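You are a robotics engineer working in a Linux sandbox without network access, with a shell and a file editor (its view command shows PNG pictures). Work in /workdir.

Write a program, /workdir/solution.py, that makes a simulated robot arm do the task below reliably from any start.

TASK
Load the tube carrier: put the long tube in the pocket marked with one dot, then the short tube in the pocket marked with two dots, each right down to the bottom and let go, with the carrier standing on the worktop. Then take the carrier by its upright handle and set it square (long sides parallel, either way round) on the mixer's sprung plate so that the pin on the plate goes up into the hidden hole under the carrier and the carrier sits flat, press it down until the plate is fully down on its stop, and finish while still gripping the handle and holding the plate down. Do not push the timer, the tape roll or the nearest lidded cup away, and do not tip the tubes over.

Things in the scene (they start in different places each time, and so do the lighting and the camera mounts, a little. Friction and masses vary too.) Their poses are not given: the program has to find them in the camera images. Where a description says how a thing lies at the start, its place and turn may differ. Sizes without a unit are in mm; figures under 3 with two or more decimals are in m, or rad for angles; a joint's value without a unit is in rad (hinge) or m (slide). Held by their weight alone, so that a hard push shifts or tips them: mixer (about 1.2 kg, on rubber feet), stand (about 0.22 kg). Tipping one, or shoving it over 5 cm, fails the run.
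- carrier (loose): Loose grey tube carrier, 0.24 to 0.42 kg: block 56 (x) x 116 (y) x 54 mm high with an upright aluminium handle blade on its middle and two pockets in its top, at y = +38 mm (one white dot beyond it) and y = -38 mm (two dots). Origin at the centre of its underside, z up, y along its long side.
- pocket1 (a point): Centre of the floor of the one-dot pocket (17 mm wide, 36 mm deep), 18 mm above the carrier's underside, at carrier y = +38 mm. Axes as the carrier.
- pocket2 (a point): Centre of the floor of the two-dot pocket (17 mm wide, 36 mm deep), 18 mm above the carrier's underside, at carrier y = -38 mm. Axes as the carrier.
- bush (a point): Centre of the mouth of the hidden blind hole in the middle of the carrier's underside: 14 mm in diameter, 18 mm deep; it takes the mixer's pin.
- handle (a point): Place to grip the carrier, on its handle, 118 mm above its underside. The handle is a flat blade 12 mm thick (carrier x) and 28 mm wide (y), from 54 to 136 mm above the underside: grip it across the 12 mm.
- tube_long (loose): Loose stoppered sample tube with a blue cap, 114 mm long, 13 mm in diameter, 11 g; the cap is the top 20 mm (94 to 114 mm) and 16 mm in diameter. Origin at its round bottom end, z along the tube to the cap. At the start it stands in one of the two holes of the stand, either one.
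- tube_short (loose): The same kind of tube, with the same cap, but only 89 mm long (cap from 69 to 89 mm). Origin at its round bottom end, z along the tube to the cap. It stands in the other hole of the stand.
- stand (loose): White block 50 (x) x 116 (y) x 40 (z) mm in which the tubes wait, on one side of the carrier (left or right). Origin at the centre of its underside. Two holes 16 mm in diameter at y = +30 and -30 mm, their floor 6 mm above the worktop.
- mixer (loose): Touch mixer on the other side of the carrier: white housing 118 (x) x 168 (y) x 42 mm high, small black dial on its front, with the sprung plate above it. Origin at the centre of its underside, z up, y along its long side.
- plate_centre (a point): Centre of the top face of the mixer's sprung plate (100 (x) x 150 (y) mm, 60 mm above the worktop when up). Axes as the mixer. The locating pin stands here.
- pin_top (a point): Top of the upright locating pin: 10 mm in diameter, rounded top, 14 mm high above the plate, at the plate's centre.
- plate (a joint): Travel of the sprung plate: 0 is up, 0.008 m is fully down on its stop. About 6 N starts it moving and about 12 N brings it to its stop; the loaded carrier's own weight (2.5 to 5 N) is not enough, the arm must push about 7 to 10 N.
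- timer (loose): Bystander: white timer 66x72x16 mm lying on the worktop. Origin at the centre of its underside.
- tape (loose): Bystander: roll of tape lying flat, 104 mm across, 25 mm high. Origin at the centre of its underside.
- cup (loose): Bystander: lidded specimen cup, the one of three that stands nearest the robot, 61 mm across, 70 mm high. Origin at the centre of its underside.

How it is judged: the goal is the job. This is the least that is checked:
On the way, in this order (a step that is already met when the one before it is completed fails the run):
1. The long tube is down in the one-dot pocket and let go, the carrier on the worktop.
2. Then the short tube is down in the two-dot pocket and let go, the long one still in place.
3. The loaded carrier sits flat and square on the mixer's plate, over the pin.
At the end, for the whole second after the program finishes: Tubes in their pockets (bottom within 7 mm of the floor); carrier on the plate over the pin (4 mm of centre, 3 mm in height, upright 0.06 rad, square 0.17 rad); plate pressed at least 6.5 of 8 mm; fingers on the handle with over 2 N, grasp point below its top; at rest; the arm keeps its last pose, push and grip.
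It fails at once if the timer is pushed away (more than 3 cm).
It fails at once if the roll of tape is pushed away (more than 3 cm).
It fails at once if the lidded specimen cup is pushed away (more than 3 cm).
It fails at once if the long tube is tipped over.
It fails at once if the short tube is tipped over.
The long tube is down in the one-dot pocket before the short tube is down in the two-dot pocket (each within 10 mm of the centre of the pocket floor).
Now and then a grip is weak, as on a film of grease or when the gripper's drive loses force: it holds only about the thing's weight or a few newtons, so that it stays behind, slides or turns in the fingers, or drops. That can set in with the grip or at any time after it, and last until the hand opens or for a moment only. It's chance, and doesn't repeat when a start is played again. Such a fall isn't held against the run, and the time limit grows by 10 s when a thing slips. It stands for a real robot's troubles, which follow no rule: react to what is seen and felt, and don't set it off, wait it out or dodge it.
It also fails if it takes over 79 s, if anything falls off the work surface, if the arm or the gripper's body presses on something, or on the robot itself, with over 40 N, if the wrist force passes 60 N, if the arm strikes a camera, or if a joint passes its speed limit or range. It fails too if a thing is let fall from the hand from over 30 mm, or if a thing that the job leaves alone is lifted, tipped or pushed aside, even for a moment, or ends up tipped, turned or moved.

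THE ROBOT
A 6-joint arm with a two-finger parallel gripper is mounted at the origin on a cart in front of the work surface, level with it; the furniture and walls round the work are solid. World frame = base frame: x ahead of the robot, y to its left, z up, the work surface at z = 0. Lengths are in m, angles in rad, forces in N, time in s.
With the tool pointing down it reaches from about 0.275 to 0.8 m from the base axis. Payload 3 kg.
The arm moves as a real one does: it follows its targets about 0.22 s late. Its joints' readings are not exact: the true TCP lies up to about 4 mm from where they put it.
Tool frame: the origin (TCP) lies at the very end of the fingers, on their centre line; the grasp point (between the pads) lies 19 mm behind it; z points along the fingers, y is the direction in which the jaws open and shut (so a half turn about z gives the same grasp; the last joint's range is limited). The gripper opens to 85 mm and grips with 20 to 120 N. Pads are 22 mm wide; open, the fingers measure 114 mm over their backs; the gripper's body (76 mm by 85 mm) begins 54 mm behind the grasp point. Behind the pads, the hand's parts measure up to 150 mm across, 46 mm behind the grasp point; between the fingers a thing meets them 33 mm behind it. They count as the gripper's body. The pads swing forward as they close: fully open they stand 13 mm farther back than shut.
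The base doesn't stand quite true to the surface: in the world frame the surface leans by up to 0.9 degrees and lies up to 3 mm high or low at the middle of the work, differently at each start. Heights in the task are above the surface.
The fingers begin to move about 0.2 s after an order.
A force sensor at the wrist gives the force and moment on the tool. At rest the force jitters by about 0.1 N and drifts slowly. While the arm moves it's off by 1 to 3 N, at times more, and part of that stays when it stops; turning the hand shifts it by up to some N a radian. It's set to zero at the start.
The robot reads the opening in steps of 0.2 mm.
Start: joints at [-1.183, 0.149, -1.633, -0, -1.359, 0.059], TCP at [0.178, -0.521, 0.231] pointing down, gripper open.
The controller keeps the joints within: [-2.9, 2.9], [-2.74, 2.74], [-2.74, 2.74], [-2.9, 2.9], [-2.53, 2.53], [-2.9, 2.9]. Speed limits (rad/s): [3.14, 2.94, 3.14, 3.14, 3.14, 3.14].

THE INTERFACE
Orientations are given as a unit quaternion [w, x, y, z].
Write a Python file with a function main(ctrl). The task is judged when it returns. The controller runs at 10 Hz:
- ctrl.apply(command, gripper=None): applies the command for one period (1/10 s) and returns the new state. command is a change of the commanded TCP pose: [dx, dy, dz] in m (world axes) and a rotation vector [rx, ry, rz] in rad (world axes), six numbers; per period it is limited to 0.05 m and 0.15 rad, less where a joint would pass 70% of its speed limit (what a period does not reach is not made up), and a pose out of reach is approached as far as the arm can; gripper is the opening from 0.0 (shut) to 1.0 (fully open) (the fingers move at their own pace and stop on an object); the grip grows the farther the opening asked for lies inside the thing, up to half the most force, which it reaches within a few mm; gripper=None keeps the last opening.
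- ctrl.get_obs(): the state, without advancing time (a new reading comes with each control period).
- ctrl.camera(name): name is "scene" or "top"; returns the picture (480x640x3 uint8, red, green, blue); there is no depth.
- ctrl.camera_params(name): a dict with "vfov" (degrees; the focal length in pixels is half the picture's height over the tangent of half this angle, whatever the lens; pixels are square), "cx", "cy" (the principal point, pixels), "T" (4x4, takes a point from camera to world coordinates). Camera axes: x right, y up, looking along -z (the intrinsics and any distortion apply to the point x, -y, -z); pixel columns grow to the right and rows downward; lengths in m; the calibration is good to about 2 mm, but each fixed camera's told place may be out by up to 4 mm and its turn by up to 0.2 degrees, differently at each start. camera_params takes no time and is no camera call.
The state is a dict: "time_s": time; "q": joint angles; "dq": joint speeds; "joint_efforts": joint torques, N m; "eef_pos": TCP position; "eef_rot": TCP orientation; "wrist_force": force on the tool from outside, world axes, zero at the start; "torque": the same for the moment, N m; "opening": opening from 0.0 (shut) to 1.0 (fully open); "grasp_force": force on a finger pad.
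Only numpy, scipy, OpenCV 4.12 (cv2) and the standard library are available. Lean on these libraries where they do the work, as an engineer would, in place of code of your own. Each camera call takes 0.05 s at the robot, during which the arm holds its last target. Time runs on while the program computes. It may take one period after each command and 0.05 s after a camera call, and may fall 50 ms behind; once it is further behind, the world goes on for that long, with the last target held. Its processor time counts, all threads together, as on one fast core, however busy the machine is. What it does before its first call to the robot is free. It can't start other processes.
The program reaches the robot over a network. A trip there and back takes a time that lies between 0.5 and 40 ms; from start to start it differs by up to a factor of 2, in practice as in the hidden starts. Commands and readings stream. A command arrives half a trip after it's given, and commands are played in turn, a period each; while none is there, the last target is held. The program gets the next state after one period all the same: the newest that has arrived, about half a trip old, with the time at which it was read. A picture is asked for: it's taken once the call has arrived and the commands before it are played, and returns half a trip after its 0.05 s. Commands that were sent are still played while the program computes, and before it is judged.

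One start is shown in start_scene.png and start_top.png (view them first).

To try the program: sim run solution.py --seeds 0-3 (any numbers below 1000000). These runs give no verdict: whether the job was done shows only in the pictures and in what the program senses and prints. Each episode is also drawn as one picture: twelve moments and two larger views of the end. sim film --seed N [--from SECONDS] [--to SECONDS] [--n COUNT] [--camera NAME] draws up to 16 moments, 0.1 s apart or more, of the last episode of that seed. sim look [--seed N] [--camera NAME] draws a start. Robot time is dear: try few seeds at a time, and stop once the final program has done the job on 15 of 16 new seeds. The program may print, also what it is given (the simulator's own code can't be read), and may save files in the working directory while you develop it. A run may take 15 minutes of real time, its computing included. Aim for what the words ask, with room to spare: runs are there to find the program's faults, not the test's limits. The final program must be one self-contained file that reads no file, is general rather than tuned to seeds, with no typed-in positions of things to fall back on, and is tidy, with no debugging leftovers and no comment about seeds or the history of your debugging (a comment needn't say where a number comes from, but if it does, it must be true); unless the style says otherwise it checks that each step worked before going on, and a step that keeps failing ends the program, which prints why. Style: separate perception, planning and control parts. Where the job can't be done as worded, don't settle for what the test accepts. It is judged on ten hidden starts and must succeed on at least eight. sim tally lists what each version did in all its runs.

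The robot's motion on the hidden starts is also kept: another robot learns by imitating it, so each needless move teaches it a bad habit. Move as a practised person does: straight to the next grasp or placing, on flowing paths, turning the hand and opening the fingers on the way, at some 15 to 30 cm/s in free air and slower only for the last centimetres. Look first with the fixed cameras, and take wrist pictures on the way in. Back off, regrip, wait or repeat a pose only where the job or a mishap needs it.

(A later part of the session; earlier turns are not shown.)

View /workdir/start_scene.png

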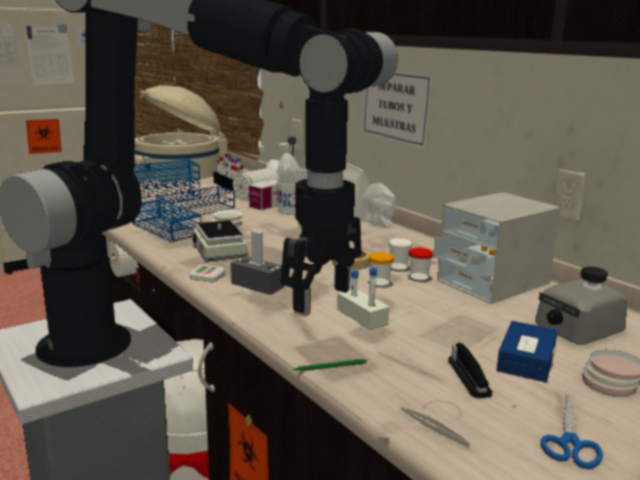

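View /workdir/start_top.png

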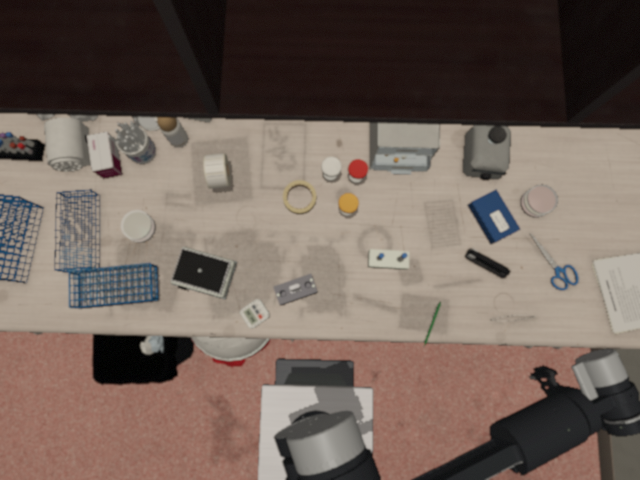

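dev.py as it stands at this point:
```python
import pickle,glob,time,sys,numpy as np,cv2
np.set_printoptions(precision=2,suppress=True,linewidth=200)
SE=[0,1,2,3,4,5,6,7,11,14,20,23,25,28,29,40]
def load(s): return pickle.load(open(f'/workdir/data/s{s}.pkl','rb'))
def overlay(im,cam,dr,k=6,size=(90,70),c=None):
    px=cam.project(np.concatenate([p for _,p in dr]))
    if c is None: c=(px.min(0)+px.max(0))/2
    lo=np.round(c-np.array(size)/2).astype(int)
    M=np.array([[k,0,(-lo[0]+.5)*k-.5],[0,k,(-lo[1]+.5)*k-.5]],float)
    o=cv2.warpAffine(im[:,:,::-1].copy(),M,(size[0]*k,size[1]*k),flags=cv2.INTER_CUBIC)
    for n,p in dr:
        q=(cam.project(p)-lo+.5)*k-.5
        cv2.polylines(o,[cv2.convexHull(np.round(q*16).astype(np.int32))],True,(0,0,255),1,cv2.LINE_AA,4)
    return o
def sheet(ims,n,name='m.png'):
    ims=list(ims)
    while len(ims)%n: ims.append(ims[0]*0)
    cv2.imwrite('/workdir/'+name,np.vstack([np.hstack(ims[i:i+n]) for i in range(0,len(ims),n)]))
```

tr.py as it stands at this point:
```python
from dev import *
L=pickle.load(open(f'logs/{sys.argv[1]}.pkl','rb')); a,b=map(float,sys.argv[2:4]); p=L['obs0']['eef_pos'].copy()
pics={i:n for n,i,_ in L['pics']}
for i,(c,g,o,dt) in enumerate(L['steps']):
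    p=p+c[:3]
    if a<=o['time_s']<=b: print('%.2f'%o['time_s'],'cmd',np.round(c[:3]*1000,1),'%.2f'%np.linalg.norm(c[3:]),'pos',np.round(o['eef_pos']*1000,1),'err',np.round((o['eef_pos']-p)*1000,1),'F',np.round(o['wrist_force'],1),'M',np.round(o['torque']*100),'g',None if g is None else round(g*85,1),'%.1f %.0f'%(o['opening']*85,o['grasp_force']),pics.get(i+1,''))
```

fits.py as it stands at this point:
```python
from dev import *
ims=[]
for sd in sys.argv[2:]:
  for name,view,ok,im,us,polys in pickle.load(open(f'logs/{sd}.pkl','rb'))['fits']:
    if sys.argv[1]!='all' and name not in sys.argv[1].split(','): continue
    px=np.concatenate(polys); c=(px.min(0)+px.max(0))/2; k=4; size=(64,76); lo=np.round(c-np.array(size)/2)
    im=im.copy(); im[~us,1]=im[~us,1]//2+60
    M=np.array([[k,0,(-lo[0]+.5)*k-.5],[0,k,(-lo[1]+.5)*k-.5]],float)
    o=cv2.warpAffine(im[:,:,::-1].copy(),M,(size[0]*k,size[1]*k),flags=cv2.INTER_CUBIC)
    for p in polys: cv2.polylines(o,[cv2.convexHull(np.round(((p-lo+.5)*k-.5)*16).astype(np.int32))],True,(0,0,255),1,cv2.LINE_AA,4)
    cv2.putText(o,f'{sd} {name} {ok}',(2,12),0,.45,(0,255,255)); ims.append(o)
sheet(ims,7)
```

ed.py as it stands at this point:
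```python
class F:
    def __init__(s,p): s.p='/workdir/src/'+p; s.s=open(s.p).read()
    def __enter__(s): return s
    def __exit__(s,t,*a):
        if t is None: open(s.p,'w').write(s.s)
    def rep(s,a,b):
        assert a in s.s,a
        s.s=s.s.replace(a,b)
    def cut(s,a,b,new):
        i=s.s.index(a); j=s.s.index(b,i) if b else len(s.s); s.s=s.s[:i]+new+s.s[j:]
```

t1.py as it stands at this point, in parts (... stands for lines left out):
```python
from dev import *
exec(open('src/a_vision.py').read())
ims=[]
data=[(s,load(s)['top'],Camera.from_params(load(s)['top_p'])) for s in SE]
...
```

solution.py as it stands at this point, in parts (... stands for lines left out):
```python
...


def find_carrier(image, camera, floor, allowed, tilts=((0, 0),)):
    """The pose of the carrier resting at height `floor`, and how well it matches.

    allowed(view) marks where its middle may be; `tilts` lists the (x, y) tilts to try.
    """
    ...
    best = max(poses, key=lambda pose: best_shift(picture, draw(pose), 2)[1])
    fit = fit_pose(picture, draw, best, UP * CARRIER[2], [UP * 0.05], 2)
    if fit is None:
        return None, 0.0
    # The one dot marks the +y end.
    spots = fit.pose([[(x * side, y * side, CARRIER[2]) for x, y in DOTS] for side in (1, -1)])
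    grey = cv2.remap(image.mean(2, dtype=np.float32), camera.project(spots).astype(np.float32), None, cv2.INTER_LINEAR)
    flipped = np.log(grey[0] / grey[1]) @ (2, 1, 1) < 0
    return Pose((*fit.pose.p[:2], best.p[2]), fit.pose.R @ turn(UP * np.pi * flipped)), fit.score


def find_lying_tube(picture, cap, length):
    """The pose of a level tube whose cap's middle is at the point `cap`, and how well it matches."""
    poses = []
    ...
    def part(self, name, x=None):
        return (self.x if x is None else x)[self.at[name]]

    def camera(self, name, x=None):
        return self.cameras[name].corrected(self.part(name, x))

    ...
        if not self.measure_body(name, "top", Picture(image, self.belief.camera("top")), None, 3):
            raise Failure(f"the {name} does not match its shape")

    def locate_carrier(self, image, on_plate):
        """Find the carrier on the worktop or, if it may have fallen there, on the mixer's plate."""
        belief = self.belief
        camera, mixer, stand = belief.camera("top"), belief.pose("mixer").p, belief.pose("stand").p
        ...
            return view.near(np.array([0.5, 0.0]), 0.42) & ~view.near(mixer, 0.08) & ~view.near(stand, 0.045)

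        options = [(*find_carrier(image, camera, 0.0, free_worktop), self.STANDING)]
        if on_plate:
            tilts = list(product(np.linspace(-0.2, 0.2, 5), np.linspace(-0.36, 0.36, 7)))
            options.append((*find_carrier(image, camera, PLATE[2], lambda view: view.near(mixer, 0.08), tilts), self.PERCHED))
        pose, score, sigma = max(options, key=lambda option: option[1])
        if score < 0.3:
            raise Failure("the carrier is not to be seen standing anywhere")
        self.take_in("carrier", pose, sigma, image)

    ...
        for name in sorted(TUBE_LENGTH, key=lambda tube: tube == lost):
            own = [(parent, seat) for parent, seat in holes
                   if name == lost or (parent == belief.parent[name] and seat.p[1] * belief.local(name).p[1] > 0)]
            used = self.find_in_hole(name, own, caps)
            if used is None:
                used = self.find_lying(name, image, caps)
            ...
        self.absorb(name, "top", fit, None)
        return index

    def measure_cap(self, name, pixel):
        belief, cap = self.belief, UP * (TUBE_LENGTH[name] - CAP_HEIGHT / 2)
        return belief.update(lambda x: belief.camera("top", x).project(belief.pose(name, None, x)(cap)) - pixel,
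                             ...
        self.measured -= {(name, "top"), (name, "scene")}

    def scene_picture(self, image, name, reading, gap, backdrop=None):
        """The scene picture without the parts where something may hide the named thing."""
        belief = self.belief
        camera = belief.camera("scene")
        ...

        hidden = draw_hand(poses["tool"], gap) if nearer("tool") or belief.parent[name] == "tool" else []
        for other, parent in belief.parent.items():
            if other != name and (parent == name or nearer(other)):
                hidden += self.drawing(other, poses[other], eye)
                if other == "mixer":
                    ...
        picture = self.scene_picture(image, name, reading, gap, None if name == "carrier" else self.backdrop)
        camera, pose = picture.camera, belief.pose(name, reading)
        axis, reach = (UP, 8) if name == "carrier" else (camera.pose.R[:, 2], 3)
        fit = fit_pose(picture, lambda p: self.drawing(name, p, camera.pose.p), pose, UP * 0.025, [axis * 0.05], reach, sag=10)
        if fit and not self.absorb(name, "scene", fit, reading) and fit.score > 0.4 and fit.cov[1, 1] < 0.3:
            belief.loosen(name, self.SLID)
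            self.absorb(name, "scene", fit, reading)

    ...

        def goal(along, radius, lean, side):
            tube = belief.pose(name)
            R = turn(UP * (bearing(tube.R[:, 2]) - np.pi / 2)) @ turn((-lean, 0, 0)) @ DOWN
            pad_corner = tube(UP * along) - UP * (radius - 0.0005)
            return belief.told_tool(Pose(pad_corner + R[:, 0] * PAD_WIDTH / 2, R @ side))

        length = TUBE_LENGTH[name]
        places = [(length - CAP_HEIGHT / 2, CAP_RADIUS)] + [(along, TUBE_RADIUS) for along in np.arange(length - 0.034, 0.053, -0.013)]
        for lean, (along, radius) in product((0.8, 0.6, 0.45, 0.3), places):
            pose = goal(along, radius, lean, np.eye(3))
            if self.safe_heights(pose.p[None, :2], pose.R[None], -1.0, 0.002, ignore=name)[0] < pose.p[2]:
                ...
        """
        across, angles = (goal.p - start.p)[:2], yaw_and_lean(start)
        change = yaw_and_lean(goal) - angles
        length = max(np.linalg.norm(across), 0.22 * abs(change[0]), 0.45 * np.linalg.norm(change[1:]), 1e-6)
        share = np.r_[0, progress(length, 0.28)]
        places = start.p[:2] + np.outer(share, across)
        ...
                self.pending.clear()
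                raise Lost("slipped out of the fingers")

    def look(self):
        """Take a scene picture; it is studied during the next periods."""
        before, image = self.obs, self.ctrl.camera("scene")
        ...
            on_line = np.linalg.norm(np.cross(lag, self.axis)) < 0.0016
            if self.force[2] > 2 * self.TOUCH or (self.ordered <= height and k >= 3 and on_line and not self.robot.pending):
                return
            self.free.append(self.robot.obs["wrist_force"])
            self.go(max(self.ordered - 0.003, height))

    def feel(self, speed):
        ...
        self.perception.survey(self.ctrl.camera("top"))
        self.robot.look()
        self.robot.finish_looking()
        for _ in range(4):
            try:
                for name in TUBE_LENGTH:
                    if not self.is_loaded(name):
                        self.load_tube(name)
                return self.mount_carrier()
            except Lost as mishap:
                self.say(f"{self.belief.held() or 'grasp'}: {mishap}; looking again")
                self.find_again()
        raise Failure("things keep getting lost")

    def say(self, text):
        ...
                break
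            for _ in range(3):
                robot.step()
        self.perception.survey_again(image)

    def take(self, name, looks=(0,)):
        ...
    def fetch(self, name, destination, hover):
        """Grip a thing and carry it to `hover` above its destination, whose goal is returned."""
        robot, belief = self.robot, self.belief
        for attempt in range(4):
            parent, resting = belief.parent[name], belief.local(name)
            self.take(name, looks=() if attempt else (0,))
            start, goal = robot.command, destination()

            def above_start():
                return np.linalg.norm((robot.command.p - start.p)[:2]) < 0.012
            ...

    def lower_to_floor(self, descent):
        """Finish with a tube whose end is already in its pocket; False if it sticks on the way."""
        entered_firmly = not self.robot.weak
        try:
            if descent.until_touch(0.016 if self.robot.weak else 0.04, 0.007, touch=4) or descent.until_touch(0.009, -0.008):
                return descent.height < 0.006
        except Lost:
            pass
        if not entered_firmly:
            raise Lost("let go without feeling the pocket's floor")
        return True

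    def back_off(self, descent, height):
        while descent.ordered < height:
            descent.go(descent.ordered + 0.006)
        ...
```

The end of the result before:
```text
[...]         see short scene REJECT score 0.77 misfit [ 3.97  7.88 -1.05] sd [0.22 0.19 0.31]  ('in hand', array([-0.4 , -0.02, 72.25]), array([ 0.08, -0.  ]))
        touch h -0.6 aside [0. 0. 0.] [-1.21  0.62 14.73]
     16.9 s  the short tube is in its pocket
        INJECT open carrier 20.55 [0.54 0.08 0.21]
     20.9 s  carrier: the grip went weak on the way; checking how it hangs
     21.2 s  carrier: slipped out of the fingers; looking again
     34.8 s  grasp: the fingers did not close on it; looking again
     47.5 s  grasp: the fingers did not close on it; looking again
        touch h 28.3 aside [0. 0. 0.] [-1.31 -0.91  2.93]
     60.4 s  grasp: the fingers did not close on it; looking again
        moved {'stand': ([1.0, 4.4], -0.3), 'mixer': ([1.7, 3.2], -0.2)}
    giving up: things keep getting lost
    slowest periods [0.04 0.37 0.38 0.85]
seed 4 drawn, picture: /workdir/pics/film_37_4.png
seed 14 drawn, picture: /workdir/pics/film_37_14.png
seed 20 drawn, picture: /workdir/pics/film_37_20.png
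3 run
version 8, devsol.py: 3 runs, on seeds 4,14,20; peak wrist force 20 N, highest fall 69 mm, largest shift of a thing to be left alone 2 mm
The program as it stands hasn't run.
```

```bash
cd /workdir; python3 -c "
from dev import *
ims=[]
for sd in (4,14,20):
    L=pickle.load(open(f'logs/{sd}.pkl','rb'))
    t=[i for n,k,i in L['pics'] if n=='top']; print(len(t))
    for im in ([t[-1]] if sd!=20 else [t[2],t[4],t[-1]]): ims.append(cv2.resize(im[180:340,170:470,::-1],None,fx=3,fy=3,interpolation=cv2.INTER_CUBIC))
sheet(ims,2)"; sim film --seed 14 --from 17 --to 29 --n 12; python3 tr.py 20 13.6 14.8 | cut -c1-170; cp m.png m2.png; python3 fits.py short 20 14
```

View /workdir/m2.png

View /workdir/m.png

View /workdir/pics/film_37_20.png

View /workdir/pics/film_37_14.png

```text
3
3
10
picture: /workdir/pics/part_0_14.png
13.64 cmd [ -1.5   2.  -10.6] 0.00 pos [ 449.5 -130.1  172.1] err [  7.7 -12.8  18.8] F [-0.3  0.4  0.3] M [ 2.  0. -2.] g None 13.4 59 
13.74 cmd [ 0.   0.  -7.5] 0.00 pos [ 445.7 -122.9  164.1] err [ 3.8 -5.7 18.2] F [ 0.2 -0.3  0.1] M [ 3.  1. -1.] g None 13.4 59 scene
13.89 cmd [ 0.   0.  -3.1] 0.00 pos [ 443.3 -118.2  153.6] err [ 1.5 -0.9 10.9] F [ 0.7 -0.1 -0.8] M [-0.  1. -0.] g None 13.4 59 
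13.99 cmd [ 0.1 -0.1 -3. ] 0.00 pos [ 443.2 -117.7  150.5] err [ 1.3 -0.3 10.7] F [ 0.7 -0.1 -0.2] M [-0.  1. -1.] g None 13.4 59 
14.09 cmd [ 0. -0. -3.] 0.00 pos [ 443.1 -117.8  146.7] err [ 1.2 -0.4  9.9] F [ 0.5  0.3 -0.4] M [ 1. -1. -1.] g None 13.4 59 
14.19 cmd [ 0. -0. -3.] 0.00 pos [ 442.7 -117.6  142.2] err [ 0.7 -0.2  8.4] F [ 0.1 -0.6  0.3] M [ 1. -0. -0.] g None 13.4 59 
14.29 cmd [ 0. -0. -3.] 0.00 pos [ 442.3 -117.6  138.3] err [ 0.4 -0.2  7.5] F [-0.5  0.6 -0.3] M [ 2.  1. -1.] g None 13.4 59 
14.39 cmd [ 0. -0. -1.] 0.00 pos [ 442.2 -117.6  134.9] err [ 0.2 -0.2  5.1] F [ 0.9  0.2 -0.1] M [ 2.  2. -1.] g None 13.4 59 
14.49 cmd [ 0.  -0.  -1.6] 0.00 pos [ 442.  -117.6  132.4] err [ 0.1 -0.2  4.2] F [0.9 0.4 0.2] M [ 1.  1. -2.] g None 13.4 59 
14.59 cmd [ 0.  -0.  -1.6] 0.00 pos [ 442.1 -117.7  130.6] err [ 0.1 -0.2  4. ] F [ 0.5 -0.1 -0.3] M [ 2. -0. -0.] g None 13.4 59 
14.69 cmd [ 0.  -0.  -1.6] 0.00 pos [ 442.1 -117.7  128.9] err [ 0.1 -0.2  4. ] F [0.6 0.1 0.3] M [ 2. -0. -2.] g None 13.4 59 
14.79 cmd [ 0.  -0.  -1.6] 0.00 pos [ 442.1 -117.7  127.3] err [ 0.1 -0.2  4. ] F [ 0.7 -0.1 -0. ] M [ 1. -1. -2.] g None 13.4 59
```

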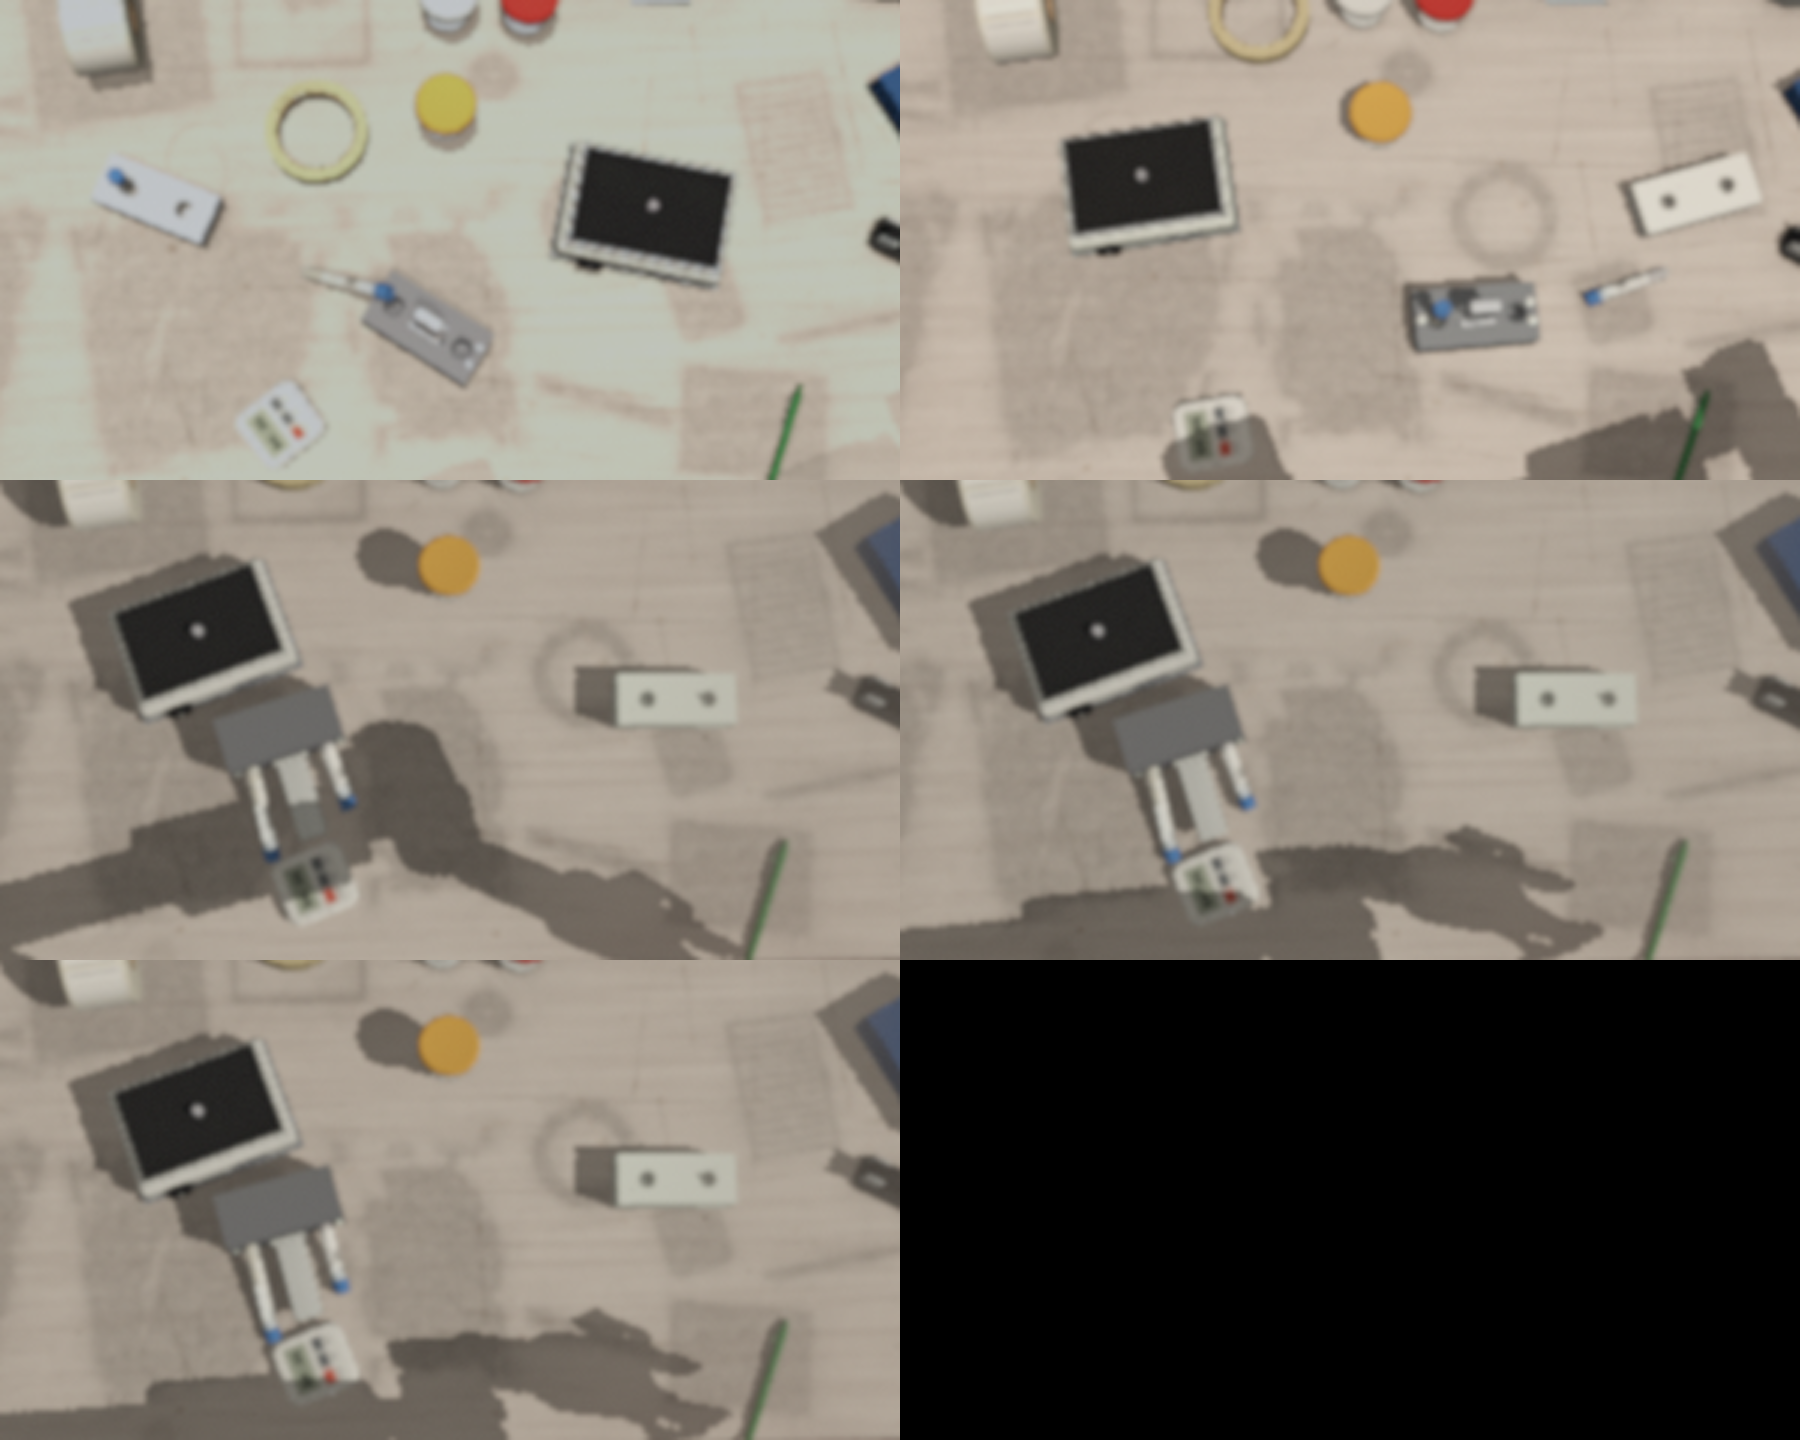

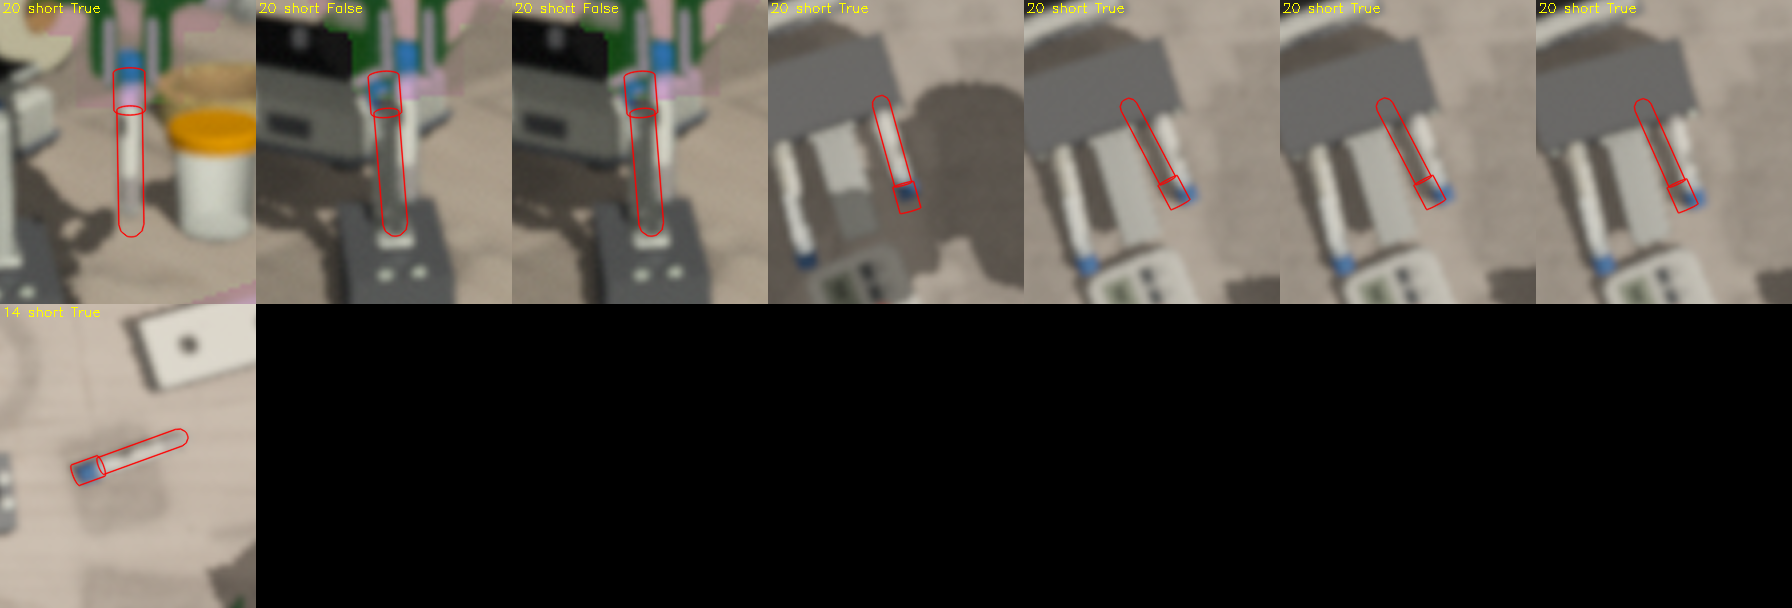

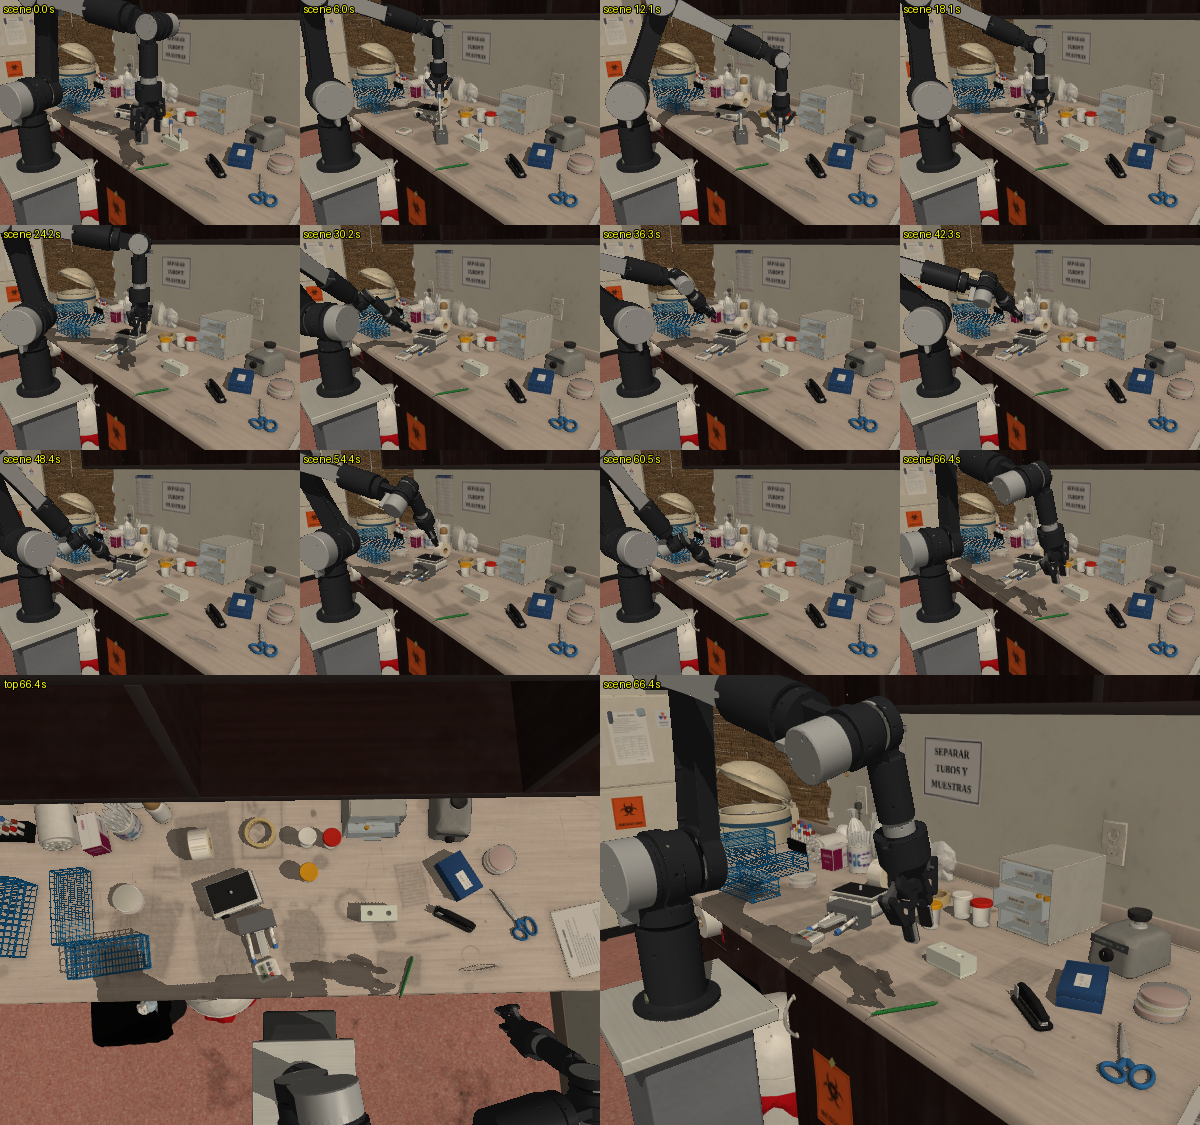

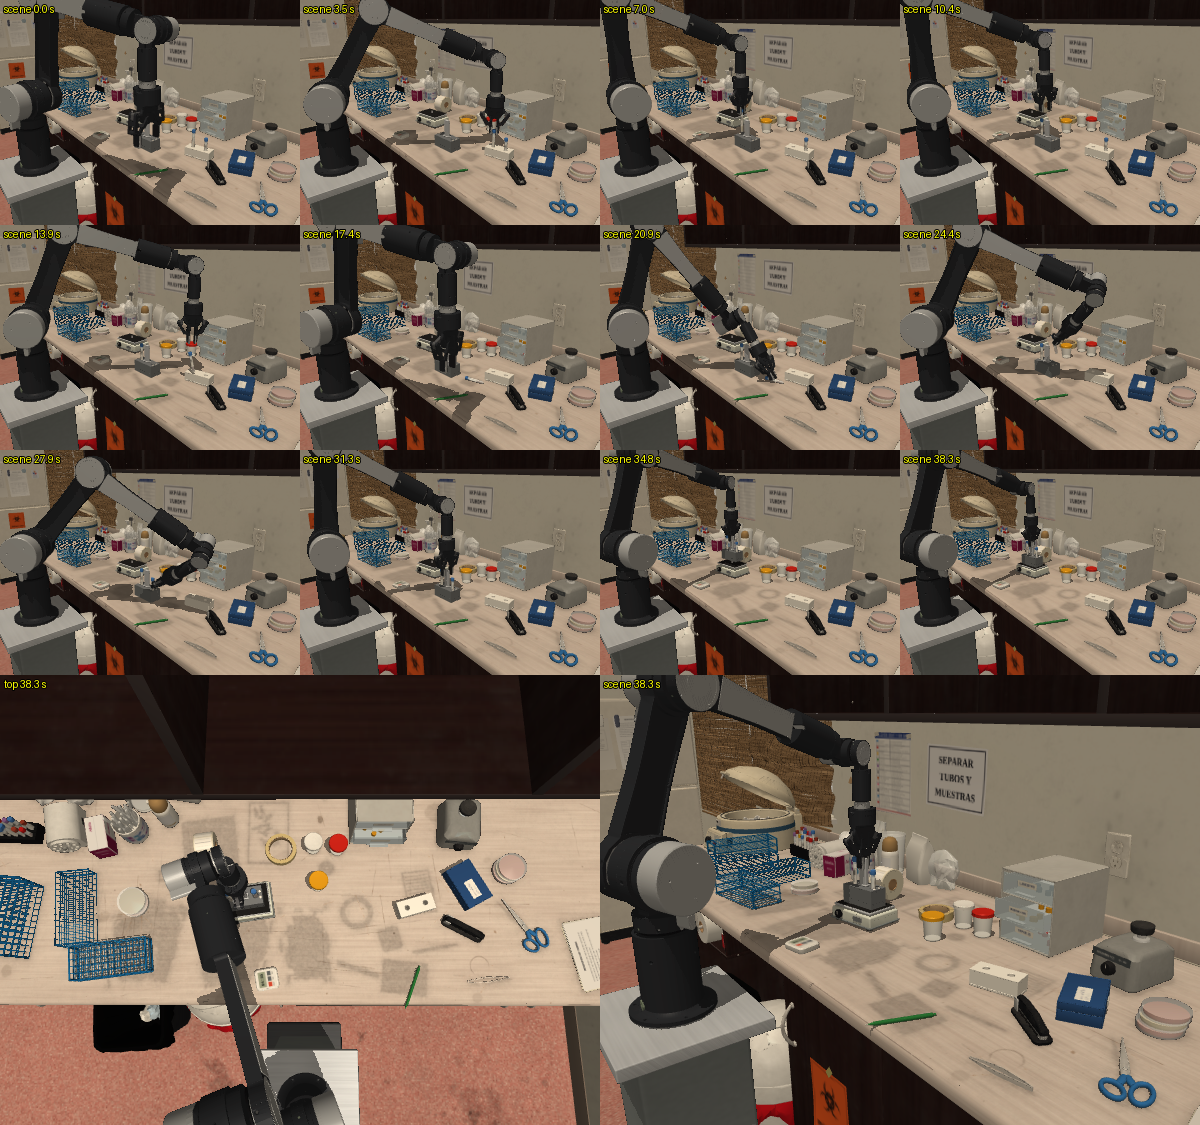

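```bash
cd /workdir; cp logs/4.pkl data/lean4.pkl; cp logs/20.pkl data/topple20.pkl; cp logs/14.pkl data/flat14.pkl; cp logs/6.pkl data/drop6.pkl
python3 - <<'E'
from ed import F
with F('a_vision.py') as f:
    f.rep('''    """The pose of the carrier resting at height `floor`, and how well it matches.
''','''    """The pose of the carrier resting at height `floor`, how well it matches, and how clear its dots are.
''')
    f.rep('return None, 0.0\n    # The one','return None, 0.0, 0.0\n    # The one')
    f.rep('''    flipped = np.log(grey[0] / grey[1]) @ (2, 1, 1) < 0
''','''    dots = np.log(grey[0] / grey[1]) @ (2, 1, 1)
''')
    f.rep('turn(UP * np.pi * flipped)), fit.score','turn(UP * np.pi * (dots < 0))), fit.score, abs(dots)')
    f.cut('def find_lying_tube',None,'''def find_lying_tube(picture, pixel, length, ground):
    """The pose of a fallen tube whose cap is seen at `pixel`, and how well it matches.

    ground(points) is the height of what lies beneath. The tube lies level on it, or its
    foot is on the worktop and its cap's end is propped on an edge.
    """
    camera, reach = picture.camera, length - CAP_HEIGHT / 2
    caps = np.array([camera.at_height(pixel, z) for z in np.arange(0, 0.9 * reach, 0.001)])
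    shares = np.linspace(0, 1, 20)[:, None, None]
    lighter = np.log((picture.image.mean(2) + 20) / (picture.backdrop.mean(2) + 20)).astype(np.float32)
    best = None, 0.0
    for yaw in np.arange(0, 2 * np.pi, np.pi / 45):
        heading = np.array([np.cos(yaw), np.sin(yaw), 0])
        floor = ground(caps[len(caps) // 2] - heading * reach * 0.45)
        pitch = np.arcsin(np.clip((caps[:, 2] - floor - TUBE_RADIUS) / reach, 0, 0.95))
        axes = np.outer(np.cos(pitch), heading) + np.outer(np.sin(pitch), UP)
        spine = caps - shares * reach * axes
        clear = ((spine[..., 2] - ground(spine)) * np.cos(pitch) > TUBE_RADIUS - 0.001)[:-4].all(0)
        k = np.argmax(clear & (caps[:, 2] > floor + CAP_RADIUS - 0.0005))
        shaft = camera.project(spine[None, 4:, k]).astype(np.float32)
        if k and np.median(cv2.remap(lighter, shaft, None, cv2.INTER_LINEAR)) > -0.12:  # a shadow is darker
            pose = Pose(spine[-1, k], turn(UP * yaw) @ turn((0, np.pi / 2 - pitch[k], 0)))
            best = max(best, (pose, best_shift(picture, draw_tube(pose, length), 1)[1]), key=lambda f: f[1])
    return best
''')
with F('b_belief.py') as f:
    f.rep('''        pose, score, sigma = max(options, key=lambda option: option[1])
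        if score < 0.3:
''','''        pose, score, dots, sigma = max(options, key=lambda option: option[1])
        if score < 0.3 or (fallen and dots < 0.2):
''')
    f.rep('def locate_carrier(self, image, on_plate):','def locate_carrier(self, image, fallen):')
    f.rep("or, if it may have fallen there, on the mixer's plate","or, if it has fallen, perhaps on the mixer's plate")
    f.rep('if on_plate:','if fallen:'); f.rep('on_plate=','fallen=')
    f.cut('            used = self.find_in_hole','    def measure_cap','''            del caps[self.locate_tube(name, own, caps, image, name == lost)]

    def locate_tube(self, name, holes, caps, image, fallen):
        """Find a tube standing in one of the holes, or lying; returns the index of its cap."""
        belief, length = self.belief, TUBE_LENGTH[name]
        camera = belief.camera("top")
        standing = []
        for (parent, seat), (index, pixel) in product(holes, enumerate(caps)):
            cap = (belief.pose(parent) * seat)(UP * (length - CAP_HEIGHT / 2))
            if np.linalg.norm(camera.at_height(pixel, cap[2]) - cap) < 0.014:
                standing.append((parent, seat, index))
        picture = Picture(image, camera, backdrop=self.first_top)
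        lying = [(*find_lying_tube(picture, pixel, length, self.ground()), index)
                 for index, pixel in enumerate(caps[:3]) if fallen or not standing]
        pose, score, index = max(lying, key=lambda f: f[1], default=(None, 0.0, None))
        if standing and score < 0.35:
            parent, seat, index = standing[0]
            belief.put(name, parent, seat, self.LOOSE_IN_HOLE)
            self.measure_cap(name, caps[index])
        elif score > 0.25:
            belief.put(name, "surface", belief.pose("surface").inv() * pose, self.LYING)
            fit = fit_pose(picture, lambda p: draw_tube(p, length), pose, UP * length * 0.7, [UP * 0.06], 1)
            self.absorb(name, "top", fit, None)
        else:
            raise Failure(f"the {name} tube is not to be seen")
        return index

    def ground(self):
        """A function for the height of the worktop, or of the body that stands there, under points."""
        surface = self.belief.pose("surface")
        bodies = [(self.belief.pose(name).inv(), np.array(size)) for name, (_, size) in BODIES.items()]

        def height(points):
            tops = [(abs(to_body(points)[..., :2]) < size[:2] / 2).all(-1) * size[2] for to_body, size in bodies]
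            return surface(points * (1, 1, 0))[..., 2] + np.max(tops, axis=0)

        return height

''')
    f.rep('''            if other != name and (parent == name or nearer(other)):''','''            if other != name and (parent == name or nearer(other) or (name in TUBE_LENGTH and "carrier" in (other, parent))):''')
    f.rep('"""The scene picture without the parts where something may hide the named thing."""','"""The scene picture without the parts where something may hide the named thing or pass for it."""')
    f.rep('''        fit = fit_pose(picture, lambda p: self.drawing(name, p, camera.pose.p), pose, UP * 0.025, [axis * 0.05], reach, sag=10)
        if fit and not self.absorb(name, "scene", fit, reading) and fit.score > 0.4 and fit.cov[1, 1] < 0.3:
''','''        sag = 10 if name == "carrier" or belief.spread(name)[2] > self.SLID[2] / 2 else 0
        fit = fit_pose(picture, lambda p: self.drawing(name, p, camera.pose.p), pose, UP * 0.025, [axis * 0.05], reach, sag)
        if not self.absorb(name, "scene", fit, reading) and fit and fit.score > 0.45 and fit.cov[1, 1] < 0.3:
''')
    f.rep('''    def camera(self, name, x=None):''','''    def spread(self, name):
        return np.sqrt(np.diag(self.P)[self.at[name]])

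    def camera(self, name, x=None):''')
with F('c_plan.py') as f:
    f.rep('''            R = turn(UP * (bearing(tube.R[:, 2]) - np.pi / 2)) @ turn((-lean, 0, 0)) @ DOWN
''','''            lean = max(lean - np.arcsin(tube.R[2, 2]), 0.1)
            R = turn(UP * (bearing(tube.R[:, 2]) - np.pi / 2)) @ turn((-lean, 0, 0)) @ DOWN
''')
    f.rep('''        length = TUBE_LENGTH[name]
        places''','''        length, lying = TUBE_LENGTH[name], belief.pose(name)
        # Leaning far toward the base would bring the wrist into line with the forearm, where it can't turn.
        leans = (0.3,) if lying.R[:, 2] @ unit(lying.p) < -0.35 else (0.6, 0.45, 0.3)
        places''')
    f.rep('product((0.8, 0.6, 0.45, 0.3), places)','product(leans, places)')
    f.rep('0.45 * np.linalg.norm(change[1:])','0.6 * np.linalg.norm(change[1:])')
with F('d_control.py') as f:
    f.rep('''    def look(self):''','''    def resync(self):
        """If the arm has come to rest away from where it was sent, carry on from where it is."""
        pose, resting = self.pose, np.abs(self.obs["dq"]).max() < 0.01
        if resting and (np.linalg.norm((pose.p - self.command.p)[:2]) > 0.003 or np.linalg.norm(rotvec_of(pose.R @ self.command.R.T)) > 0.04):
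            self.command = pose

    def look(self):''')
    f.rep('''            self.free.append(self.robot.obs["wrist_force"])
''','''            if k >= 10:
                self.robot.resync()
            self.free.append(self.robot.obs["wrist_force"])
''')
with F('e_job.py') as f:
    f.rep('''        for _ in range(4):
            try:
                for name in TUBE''','''        for attempt in range(4):
            try:
                if attempt:
                    self.find_again()
                for name in TUBE''')
    f.rep('''; looking again")
                self.find_again()
''','''")
''')
    f.rep('''        self.perception.survey_again(image)''','''        robot.resync()
        self.perception.survey_again(image)''')
    f.cut('        entered_firmly =','    def back_off','''        entered_firmly = not self.robot.weak
        try:
            if descent.until_touch(0.025 if entered_firmly else 0.016, 0.005, touch=3.5) or descent.until_touch(0.008, -0.008):
                return entered_firmly or descent.height < 0.006
        except Lost:
            pass
        if not entered_firmly:
            raise Lost("let go without feeling the pocket's floor")
        return True

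''')
E
cat src/[a-e]_*.py > solution.py
cat > t3.py <<'E'
from dev import *
exec(open('solution.py').read())
_f=find_lying_tube
def find_lying_tube(*a):
    r=_f(*a); print('   lying',a[1],r[1],None if r[0] is None else (r[0].p,r[0].R[:,2])); return r
_c=find_carrier
def find_carrier(*a):
    r=_c(*a); print('   carrier',r[1:]); return r
ims=[]
for fn,lost,inpocket in (('lean4','long',[]),('flat14','short',['long']),('drop6','carrier',['long','short']),('topple20','carrier',['long','short']),('drop6','short',['long'])):
    L=pickle.load(open(f'data/{fn}.pkl','rb')); t=[i for n,k,i in L['pics'] if n=='top']
    P=Perception({n:Camera.from_params(c) for n,c in L['cams'].items()}); P.survey(t[0]); b=P.belief
    for n in inpocket: b.put(n,'carrier',upright((0,POCKET_Y[n]),0,POCKET_FLOOR),P.LOOSE_IN_HOLE)
    if (fn,lost)==('drop6','short'): P.locate_carrier(t[2],True)
    b.parent[lost]='tool'; t0=time.time()
    try:
        P.survey_again(t[2]); print(fn,b.parent,time.time()-t0); cam=b.camera('top')
        ims.append(overlay(t[2],cam,P.drawing(lost,b.pose(lost),cam.pose.p),6))
        if b.parent[lost]=='surface' and lost!='carrier': g,w=Planner(b).grasp(lost); print(w,g().p,yaw_and_lean(g()))
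    except Failure as e: print(fn,e)
sheet(ims,2)
E
OMP_NUM_THREADS=1 python3 t3.py
```

View /workdir/m.png

```text
   carrier (np.float32(0.54057705), np.float64(0.694797471165657))
   lying [297.74 276.98] 0.4074882 (array([0.52, 0.13, 0.01]), array([-0.26, -0.79,  0.55]))
lean4 {'mixer': 'surface', 'stand': 'surface', 'carrier': 'surface', 'short': 'stand', 'long': 'surface'} 0.15957856178283691
0.013 [0.5  0.08 0.05] [-0.32  0.09 -0.03  0.  ]
   carrier (np.float32(0.6043237), np.float64(1.1681315004825592))
   lying [400.32 278.64] 0.4960492 (array([ 0.52, -0.32,  0.01]), array([-0.37,  0.93,  0.02]))
flat14 {'mixer': 'surface', 'stand': 'surface', 'carrier': 'surface', 'long': 'carrier', 'short': 'surface'} 0.1797189712524414
0.016 [ 0.5  -0.25  0.  ] [ 0.35 -0.26 -0.1   0.  ]
   carrier (np.float32(0.48484412), np.float64(0.5099548548460007))
   carrier (np.float32(0.49681962), np.float64(0.4838324710726738))
   carrier (np.float32(0.3184525), np.float64(0.022191517055034637))
drop6 {'mixer': 'surface', 'stand': 'surface', 'carrier': 'surface', 'short': 'carrier', 'long': 'carrier'} 0.6129107475280762
   carrier (np.float32(0.5310553), np.float64(1.520990252494812))
   carrier (np.float32(0.34980416), np.float64(0.05836200714111328))
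   carrier (np.float32(0.34391025), np.float64(0.08091262052766979))
topple20 the carrier is not to be seen standing anywhere
   carrier (np.float32(0.48484412), np.float64(0.5099548548460007))
   carrier (np.float32(0.49681962), np.float64(0.4838324710726738))
   carrier (np.float32(0.3184525), np.float64(0.022191517055034637))
   lying [331.57 263.92] 0.28107458 (array([0.51, 0.02, 0.06]), array([-0.03, -1.  ,  0.02]))
drop6 {'mixer': 'surface', 'stand': 'surface', 'carrier': 'surface', 'short': 'carrier', 'long': 'carrier'} 0.1138918399810791
```

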